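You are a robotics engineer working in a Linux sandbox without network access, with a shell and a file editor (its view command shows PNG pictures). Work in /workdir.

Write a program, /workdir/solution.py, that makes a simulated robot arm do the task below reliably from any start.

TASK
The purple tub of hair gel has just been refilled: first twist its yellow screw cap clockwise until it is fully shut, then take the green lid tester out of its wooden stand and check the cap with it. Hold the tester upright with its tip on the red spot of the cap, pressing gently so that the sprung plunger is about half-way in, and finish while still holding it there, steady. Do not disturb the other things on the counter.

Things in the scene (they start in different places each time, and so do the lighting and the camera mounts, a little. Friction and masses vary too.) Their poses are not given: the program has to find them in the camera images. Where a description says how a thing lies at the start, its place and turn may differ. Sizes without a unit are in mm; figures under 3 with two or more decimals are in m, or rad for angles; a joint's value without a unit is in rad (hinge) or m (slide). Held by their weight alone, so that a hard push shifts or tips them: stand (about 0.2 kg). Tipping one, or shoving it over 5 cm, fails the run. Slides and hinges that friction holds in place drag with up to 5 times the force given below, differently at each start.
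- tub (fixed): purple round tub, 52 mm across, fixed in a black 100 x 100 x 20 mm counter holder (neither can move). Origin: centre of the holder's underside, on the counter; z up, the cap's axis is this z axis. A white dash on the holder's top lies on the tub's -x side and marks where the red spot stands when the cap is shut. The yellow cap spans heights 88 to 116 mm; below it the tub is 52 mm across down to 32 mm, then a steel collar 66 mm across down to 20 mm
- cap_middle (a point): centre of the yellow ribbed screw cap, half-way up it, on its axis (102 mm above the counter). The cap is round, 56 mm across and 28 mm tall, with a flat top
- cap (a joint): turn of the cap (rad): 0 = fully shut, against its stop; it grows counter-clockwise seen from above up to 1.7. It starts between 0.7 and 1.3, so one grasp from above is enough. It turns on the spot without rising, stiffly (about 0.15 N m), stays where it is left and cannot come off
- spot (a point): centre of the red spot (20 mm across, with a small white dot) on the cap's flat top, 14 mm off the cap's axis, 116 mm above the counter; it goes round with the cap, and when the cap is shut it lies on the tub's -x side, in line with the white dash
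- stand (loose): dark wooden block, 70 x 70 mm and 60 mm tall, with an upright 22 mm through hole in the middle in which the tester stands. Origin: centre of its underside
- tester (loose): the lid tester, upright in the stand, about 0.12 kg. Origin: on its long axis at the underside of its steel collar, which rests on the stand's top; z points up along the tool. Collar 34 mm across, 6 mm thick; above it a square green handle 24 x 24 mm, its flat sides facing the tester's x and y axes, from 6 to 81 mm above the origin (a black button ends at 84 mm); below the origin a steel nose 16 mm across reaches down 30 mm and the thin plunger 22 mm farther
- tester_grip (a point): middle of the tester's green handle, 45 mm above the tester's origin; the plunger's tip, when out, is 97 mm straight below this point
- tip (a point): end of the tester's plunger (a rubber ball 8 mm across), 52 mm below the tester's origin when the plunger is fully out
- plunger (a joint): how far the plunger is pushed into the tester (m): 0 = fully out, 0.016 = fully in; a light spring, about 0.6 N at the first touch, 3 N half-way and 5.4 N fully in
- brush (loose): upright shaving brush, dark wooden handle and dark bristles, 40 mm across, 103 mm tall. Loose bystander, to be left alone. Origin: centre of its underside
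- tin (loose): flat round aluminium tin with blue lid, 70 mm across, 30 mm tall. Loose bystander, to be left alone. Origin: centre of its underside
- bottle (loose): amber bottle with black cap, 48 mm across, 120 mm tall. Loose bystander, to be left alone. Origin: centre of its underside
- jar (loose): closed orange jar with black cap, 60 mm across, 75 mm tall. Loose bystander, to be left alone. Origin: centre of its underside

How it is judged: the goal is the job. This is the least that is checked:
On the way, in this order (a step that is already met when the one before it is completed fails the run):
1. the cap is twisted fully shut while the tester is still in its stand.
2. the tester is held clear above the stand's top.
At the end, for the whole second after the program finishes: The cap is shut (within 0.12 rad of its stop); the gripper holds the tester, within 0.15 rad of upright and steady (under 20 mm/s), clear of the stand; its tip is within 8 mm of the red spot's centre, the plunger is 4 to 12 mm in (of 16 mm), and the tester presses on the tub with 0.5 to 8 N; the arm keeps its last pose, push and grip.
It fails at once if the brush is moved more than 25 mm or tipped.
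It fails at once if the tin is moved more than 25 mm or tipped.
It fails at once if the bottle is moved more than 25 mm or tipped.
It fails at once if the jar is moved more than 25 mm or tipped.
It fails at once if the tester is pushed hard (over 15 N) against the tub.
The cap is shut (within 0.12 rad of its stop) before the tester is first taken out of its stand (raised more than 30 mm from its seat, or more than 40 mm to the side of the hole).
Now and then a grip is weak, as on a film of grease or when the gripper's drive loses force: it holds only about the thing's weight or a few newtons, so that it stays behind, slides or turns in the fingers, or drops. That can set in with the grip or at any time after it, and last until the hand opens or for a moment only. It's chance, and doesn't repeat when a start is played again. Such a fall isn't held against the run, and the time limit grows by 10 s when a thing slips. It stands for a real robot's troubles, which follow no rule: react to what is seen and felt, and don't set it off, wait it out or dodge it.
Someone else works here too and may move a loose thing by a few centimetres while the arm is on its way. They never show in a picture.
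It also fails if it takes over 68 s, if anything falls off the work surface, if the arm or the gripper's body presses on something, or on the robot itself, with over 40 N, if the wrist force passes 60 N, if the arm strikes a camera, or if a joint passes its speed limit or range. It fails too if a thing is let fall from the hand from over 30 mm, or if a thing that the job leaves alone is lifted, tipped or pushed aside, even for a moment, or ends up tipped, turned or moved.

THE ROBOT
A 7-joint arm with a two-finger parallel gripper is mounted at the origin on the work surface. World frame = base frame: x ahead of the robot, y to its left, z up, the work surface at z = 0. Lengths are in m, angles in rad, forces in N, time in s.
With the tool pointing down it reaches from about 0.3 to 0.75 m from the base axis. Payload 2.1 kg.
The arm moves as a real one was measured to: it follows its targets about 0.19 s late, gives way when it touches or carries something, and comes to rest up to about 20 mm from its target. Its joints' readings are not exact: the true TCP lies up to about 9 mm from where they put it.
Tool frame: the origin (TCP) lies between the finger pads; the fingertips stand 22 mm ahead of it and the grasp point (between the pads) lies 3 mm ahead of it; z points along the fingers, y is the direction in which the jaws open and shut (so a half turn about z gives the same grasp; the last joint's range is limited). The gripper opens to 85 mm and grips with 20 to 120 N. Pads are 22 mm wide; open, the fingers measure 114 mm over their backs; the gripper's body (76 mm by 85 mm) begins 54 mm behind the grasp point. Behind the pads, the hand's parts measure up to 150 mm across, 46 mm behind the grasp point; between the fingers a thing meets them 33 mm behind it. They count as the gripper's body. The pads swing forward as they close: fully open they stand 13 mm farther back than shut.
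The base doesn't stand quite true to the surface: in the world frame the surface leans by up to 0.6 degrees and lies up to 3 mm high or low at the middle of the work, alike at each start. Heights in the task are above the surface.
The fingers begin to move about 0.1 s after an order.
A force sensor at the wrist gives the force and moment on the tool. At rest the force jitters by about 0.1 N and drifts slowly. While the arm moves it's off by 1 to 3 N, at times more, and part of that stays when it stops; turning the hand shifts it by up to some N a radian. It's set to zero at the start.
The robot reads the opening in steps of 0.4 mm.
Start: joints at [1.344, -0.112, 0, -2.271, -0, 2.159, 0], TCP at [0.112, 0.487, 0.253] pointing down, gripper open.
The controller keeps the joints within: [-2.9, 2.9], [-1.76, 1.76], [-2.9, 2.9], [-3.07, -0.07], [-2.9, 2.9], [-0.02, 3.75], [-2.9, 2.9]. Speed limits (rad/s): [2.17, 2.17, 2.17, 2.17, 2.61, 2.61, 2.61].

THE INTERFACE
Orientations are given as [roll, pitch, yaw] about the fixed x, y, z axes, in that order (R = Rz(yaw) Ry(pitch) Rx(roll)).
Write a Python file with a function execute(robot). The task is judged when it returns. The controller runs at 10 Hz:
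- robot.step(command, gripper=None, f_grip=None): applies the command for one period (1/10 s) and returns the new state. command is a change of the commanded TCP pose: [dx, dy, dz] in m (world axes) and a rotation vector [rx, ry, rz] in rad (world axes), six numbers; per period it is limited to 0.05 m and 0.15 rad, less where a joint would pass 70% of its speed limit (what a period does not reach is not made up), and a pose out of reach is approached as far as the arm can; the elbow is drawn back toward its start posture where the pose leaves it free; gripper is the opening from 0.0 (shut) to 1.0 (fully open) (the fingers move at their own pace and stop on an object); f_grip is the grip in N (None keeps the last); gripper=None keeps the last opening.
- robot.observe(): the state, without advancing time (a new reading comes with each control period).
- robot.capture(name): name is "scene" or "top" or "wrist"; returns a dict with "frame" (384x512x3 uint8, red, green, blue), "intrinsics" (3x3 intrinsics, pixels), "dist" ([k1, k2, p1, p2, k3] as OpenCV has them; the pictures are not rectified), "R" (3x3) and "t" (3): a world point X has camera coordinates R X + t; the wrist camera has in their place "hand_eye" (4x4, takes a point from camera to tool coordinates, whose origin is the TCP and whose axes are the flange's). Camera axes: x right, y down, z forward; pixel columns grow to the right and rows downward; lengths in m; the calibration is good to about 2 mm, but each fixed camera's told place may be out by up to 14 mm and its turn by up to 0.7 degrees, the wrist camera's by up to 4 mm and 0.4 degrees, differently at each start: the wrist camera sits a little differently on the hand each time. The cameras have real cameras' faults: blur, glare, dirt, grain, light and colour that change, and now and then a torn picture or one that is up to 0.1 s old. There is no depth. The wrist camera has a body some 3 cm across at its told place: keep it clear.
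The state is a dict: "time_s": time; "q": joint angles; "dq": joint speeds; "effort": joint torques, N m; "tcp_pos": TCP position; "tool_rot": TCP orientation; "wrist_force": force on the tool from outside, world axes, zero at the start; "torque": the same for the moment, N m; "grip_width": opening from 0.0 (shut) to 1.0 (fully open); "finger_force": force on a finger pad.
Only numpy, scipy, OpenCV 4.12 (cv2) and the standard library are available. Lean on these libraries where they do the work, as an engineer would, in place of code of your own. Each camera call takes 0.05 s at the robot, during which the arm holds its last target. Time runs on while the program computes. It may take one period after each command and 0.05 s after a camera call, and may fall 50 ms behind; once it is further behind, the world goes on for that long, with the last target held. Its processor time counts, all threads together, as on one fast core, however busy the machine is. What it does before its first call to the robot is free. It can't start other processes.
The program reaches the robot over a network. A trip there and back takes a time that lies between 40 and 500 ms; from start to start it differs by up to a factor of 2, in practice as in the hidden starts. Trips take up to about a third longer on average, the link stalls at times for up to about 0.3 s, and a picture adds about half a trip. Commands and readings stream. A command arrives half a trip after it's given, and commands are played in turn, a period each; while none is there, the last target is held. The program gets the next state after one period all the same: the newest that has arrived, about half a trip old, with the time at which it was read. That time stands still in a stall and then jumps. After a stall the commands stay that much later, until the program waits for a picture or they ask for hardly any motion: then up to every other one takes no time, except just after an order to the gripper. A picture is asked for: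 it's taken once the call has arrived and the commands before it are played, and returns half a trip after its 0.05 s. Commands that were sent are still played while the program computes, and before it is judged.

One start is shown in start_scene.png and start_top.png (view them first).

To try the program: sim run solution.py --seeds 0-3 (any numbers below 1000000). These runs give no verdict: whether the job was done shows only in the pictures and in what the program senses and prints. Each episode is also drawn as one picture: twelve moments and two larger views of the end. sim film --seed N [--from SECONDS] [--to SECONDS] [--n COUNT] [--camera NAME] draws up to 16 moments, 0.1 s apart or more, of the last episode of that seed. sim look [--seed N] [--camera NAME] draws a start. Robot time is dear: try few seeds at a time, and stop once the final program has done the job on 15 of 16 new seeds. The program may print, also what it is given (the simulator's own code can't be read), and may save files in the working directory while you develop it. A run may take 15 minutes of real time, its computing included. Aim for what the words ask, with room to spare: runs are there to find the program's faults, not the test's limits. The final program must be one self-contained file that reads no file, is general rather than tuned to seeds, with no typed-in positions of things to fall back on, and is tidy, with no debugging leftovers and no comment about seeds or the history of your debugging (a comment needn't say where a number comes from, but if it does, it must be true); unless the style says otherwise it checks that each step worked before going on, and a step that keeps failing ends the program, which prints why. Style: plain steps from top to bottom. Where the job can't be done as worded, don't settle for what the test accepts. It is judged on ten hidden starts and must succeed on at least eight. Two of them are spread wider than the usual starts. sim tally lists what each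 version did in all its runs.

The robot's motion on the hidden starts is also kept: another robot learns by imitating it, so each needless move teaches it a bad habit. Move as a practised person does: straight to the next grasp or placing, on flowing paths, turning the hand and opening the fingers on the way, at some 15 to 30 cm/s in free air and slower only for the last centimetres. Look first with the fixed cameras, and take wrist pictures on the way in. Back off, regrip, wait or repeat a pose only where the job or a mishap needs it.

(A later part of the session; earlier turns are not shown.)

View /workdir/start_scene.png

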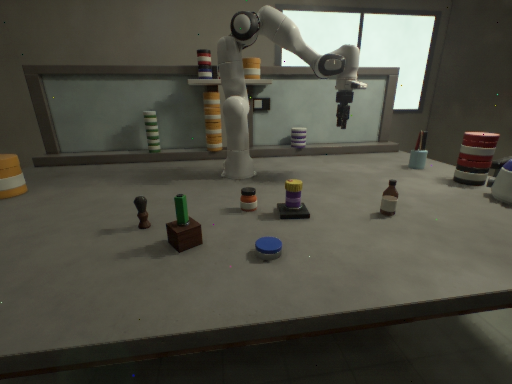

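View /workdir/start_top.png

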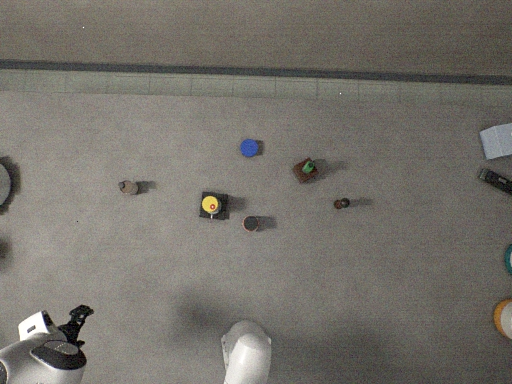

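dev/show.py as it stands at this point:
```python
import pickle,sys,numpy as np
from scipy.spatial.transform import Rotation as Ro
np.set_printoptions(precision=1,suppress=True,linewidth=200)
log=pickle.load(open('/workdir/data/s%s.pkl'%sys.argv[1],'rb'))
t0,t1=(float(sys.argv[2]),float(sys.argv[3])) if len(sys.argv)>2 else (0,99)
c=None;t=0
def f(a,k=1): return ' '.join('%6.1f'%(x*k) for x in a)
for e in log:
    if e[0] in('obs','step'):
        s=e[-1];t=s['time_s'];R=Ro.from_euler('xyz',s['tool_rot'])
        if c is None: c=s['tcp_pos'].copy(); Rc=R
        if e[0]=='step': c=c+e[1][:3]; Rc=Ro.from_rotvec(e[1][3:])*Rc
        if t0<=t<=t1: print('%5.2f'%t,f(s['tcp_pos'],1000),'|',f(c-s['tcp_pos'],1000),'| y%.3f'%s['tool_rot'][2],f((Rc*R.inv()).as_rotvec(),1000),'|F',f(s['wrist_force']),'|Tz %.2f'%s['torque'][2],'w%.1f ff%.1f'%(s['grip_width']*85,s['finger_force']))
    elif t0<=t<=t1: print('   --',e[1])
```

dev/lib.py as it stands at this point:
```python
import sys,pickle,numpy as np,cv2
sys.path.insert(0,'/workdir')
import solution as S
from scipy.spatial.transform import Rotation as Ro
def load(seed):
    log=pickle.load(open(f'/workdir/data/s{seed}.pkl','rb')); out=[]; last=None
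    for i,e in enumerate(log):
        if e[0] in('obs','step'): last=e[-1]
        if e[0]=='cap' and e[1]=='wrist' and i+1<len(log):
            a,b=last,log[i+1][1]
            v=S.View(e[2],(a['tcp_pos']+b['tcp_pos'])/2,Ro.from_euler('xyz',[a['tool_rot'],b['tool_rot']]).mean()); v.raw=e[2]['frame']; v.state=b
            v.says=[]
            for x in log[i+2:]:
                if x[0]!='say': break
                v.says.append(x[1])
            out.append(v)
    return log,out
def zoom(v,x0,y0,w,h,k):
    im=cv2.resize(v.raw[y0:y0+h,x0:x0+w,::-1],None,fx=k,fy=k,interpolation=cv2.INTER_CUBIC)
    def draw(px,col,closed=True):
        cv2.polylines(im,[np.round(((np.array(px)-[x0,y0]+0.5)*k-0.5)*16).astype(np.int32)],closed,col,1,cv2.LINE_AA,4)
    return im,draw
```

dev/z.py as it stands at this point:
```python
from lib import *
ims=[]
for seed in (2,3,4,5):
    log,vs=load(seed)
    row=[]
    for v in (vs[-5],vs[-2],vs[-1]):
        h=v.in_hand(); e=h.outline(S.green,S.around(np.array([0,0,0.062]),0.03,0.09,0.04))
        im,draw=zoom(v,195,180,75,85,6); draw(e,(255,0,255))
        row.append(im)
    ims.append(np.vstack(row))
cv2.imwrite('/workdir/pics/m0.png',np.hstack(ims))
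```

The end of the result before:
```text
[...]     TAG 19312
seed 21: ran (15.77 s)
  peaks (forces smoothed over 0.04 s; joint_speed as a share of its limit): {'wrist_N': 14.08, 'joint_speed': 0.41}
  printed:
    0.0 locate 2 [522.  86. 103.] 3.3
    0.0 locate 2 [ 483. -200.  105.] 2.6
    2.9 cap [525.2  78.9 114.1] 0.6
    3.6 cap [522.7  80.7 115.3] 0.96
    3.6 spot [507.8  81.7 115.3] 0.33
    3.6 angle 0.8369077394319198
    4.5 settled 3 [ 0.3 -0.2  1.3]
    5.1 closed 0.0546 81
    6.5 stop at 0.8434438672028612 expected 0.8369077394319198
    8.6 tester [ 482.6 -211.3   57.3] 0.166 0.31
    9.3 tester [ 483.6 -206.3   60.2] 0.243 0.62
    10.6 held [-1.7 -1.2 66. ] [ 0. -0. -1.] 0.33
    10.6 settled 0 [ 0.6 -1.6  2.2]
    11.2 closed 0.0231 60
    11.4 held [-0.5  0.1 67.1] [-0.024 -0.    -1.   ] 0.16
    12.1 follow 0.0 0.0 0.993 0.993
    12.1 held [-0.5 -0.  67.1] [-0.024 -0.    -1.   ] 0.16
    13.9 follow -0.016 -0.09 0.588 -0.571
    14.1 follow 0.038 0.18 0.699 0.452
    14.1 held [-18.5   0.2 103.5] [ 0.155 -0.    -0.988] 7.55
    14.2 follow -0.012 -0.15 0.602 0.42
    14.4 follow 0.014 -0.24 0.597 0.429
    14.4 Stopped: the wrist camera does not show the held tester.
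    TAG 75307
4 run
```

```bash
cd /workdir/dev; python3 show.py 23 14 17.5; cat > z.py <<'EOF'
from lib import *
rows=[]
for seed in sys.argv[1:]:
    log,vs=load(seed)
    k=[i for i,v in enumerate(vs) if v.says and v.says[0].startswith('fallen')][0]
    ims=[zoom(v,160,60,150,250,1.75)[0] for v in vs[k:k+7]]
    while len(ims)<7: ims.append(0*ims[0])
    rows.append(np.hstack(ims))
cv2.imwrite('/workdir/pics/m0.png',np.vstack(rows))
EOF
python3 z.py 18 19 20; ls -t ../pics | head -5
```

View /workdir/pics/m0.png

```text
14.32  534.9  212.9  290.0 |   10.4   17.2    2.0 | y-0.852   -6.7   15.7  -16.6 |F   -0.8    0.1   -2.5 |Tz -0.01 w23.5 ff57.9
   -- wrist
14.47  539.1  231.7  285.3 |    6.1   -1.7    6.8 | y-0.850   -8.2   10.5  -18.7 |F   -1.1    0.3   -3.1 |Tz -0.00 w23.5 ff57.9
   -- follow 0.0 0.0 0.944 0.944
   -- held [-2.4 -0.4 65.9] [-0.008 -0.    -1.   ] 0.45
14.57  541.4  233.2  283.5 |    5.7    9.1   -0.7 | y-0.850   -8.3    7.2  -18.3 |F   -0.7   -0.3   -1.8 |Tz 0.00 w23.5 ff57.9
14.67  542.8  233.0  283.2 |    5.9   18.3  -12.7 | y-0.851   -8.2    6.4  -17.2 |F   -1.4   -1.3   -0.7 |Tz -0.00 w23.5 ff57.9
14.78  543.0  235.5  280.9 |    6.2   19.3  -22.1 | y-0.854   -6.7    3.8  -14.5 |F   -0.8   -1.9   -1.1 |Tz -0.01 w23.5 ff57.9
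14.87  541.3  240.7  274.7 |    7.9   14.6  -22.6 | y-0.855   -2.3   -4.9  -13.7 |F   -0.5   -1.7   -0.1 |Tz -0.01 w23.5 ff57.9
   -- wrist
15.00  539.5  249.6  260.5 |    9.8    5.7   -8.4 | y-0.853    2.3  -16.5  -15.6 |F   -1.1   -1.9   -1.4 |Tz -0.01 w23.5 ff57.9
   -- follow 0.002 0.03 0.952 0.931
   -- held [-2.3 -0.4 65.9] [-0.008 -0.    -1.   ] 0.42
   -- spot [548.8 248.6 116.2] 0.08
15.17  540.2  254.2  246.4 |   15.0   -6.7    2.2 | y-0.851    3.7  -25.0  -17.3 |F   -1.4   -0.9   -2.3 |Tz -0.01 w23.5 ff57.9
15.28  541.2  252.9  243.8 |   15.1   -5.2    1.3 | y-0.854    4.3  -26.9  -14.9 |F   -2.1   -0.6   -2.2 |Tz -0.00 w23.5 ff57.9
15.37  543.6  249.2  243.6 |   12.9   -1.4   -2.1 | y-0.861    5.1  -24.8   -8.0 |F   -1.9   -1.0   -1.2 |Tz -0.01 w23.5 ff57.9
15.47  546.5  245.0  242.9 |    9.7    2.8   -4.8 | y-0.869    5.5  -22.4    0.2 |F   -2.1   -1.6   -1.0 |Tz 0.00 w23.5 ff57.9
15.57  548.3  243.2  240.7 |    6.3    6.8   -4.7 | y-0.873    5.8  -21.4    4.1 |F   -0.7   -1.1   -1.2 |Tz -0.01 w23.5 ff57.9
15.68  549.1  243.8  237.3 |    7.7    4.7   -2.7 | y-0.872    6.1  -21.6    3.8 |F   -1.7   -1.0   -1.6 |Tz -0.00 w23.5 ff57.9
15.78  549.1  245.7  234.3 |    8.7    3.4   -1.2 | y-0.870    6.6  -22.3    1.0 |F   -1.4   -0.7   -1.2 |Tz -0.01 w23.5 ff57.9
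15.87  549.1  246.8  232.1 |    9.5    2.6   -0.6 | y-0.868    7.3  -22.6   -0.6 |F   -1.2   -1.0   -0.3 |Tz 0.01 w23.5 ff57.9
15.97  549.4  246.6  230.8 |    9.9    3.2   -0.8 | y-0.868    8.7  -22.9   -0.2 |F   -2.0   -0.7   -0.0 |Tz -0.01 w23.5 ff58.0
16.07  549.5  246.6  230.1 |   10.6    3.3   -1.2 | y-0.868    9.8  -22.8   -0.4 |F   -2.3   -1.1   -0.3 |Tz -0.01 w23.5 ff58.0
16.17  549.5  246.8  229.4 |   11.4    3.1   -0.8 | y-0.868   10.9  -22.7   -0.8 |F   -2.1   -0.7    0.1 |Tz -0.00 w23.5 ff58.0
16.27  549.6  246.8  228.5 |   12.0    3.1   -0.5 | y-0.868   12.1  -22.8   -0.9 |F   -2.4   -0.9    0.1 |Tz -0.01 w23.5 ff58.0
16.38  549.7  246.9  227.8 |   12.7    3.2   -0.1 | y-0.868   13.2  -22.9   -1.0 |F   -2.7   -0.5    0.3 |Tz -0.01 w23.5 ff58.1
16.47  550.0  246.9  227.4 |   13.2    3.3   -0.2 | y-0.868   14.2  -22.9   -1.1 |F   -2.6   -0.7    0.7 |Tz -0.01 w23.5 ff58.1
16.57  550.5  246.9  227.2 |   13.3    3.4   -0.5 | y-0.868   15.1  -22.4   -0.8 |F   -2.8   -0.7    0.9 |Tz -0.00 w23.5 ff58.1
16.68  551.1  246.8  226.9 |   13.3    3.5   -1.2 | y-0.868   15.8  -22.0   -0.5 |F   -2.8   -0.8    0.8 |Tz -0.00 w23.5 ff58.1
16.77  551.7  246.8  226.7 |   13.0    3.7   -1.0 | y-0.869   16.5  -21.7   -0.1 |F   -2.6   -1.0    0.8 |Tz -0.01 w23.5 ff58.1
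16.88  552.3  246.7  226.2 |   12.7    3.9   -0.9 | y-0.869   17.4  -21.7    0.2 |F   -2.7   -0.9    1.2 |Tz -0.00 w23.5 ff58.1
16.97  552.7  246.8  225.7 |   12.5    4.1   -0.7 | y-0.869   18.2  -21.6    0.4 |F   -3.2   -0.8    1.4 |Tz -0.00 w23.5 ff58.1
17.07  553.1  246.8  225.4 |   12.3    4.3   -0.6 | y-0.869   18.9  -21.4    0.5 |F   -3.3   -0.8    1.5 |Tz 0.00 w23.5 ff58.1
17.16  553.4  246.9  225.3 |   12.0    4.5   -0.5 | y-0.869   19.6  -21.2    0.5 |F   -3.5   -0.8    1.5 |Tz -0.00 w23.5 ff58.1
17.27  553.7  246.9  225.1 |   11.6    4.7   -0.3 | y-0.869   20.4  -20.8    0.4 |F   -3.4   -0.9    1.4 |Tz 0.01 w23.5 ff58.1
   -- press 22 touch -0.001 depth 0.0079 trim [ 0.0121  0.0038 -0.0003]
   -- wrist
17.43  553.7  247.1  224.9 |   11.6    4.5   -0.1 | y-0.869   21.7  -20.5   -0.1 |F   -3.4   -1.0    1.6 |Tz -0.01 w23.5 ff58.1
   -- follow 0.002 0.03 0.951 0.915
   -- held [-2.6 -0.4 65.9] [-0.008 -0.    -1.   ] 0.47
   -- spot [545.7 251.2 115.2] 0.15
   -- Plunger 7.9 mm in, tip 5.2 mm off centre, tilt 0.03 rad.
   -- The tester is not well placed: pressing anew.
m0.png
film_51_21.png
film_51_20.png
film_51_19.png
film_51_18.png
```

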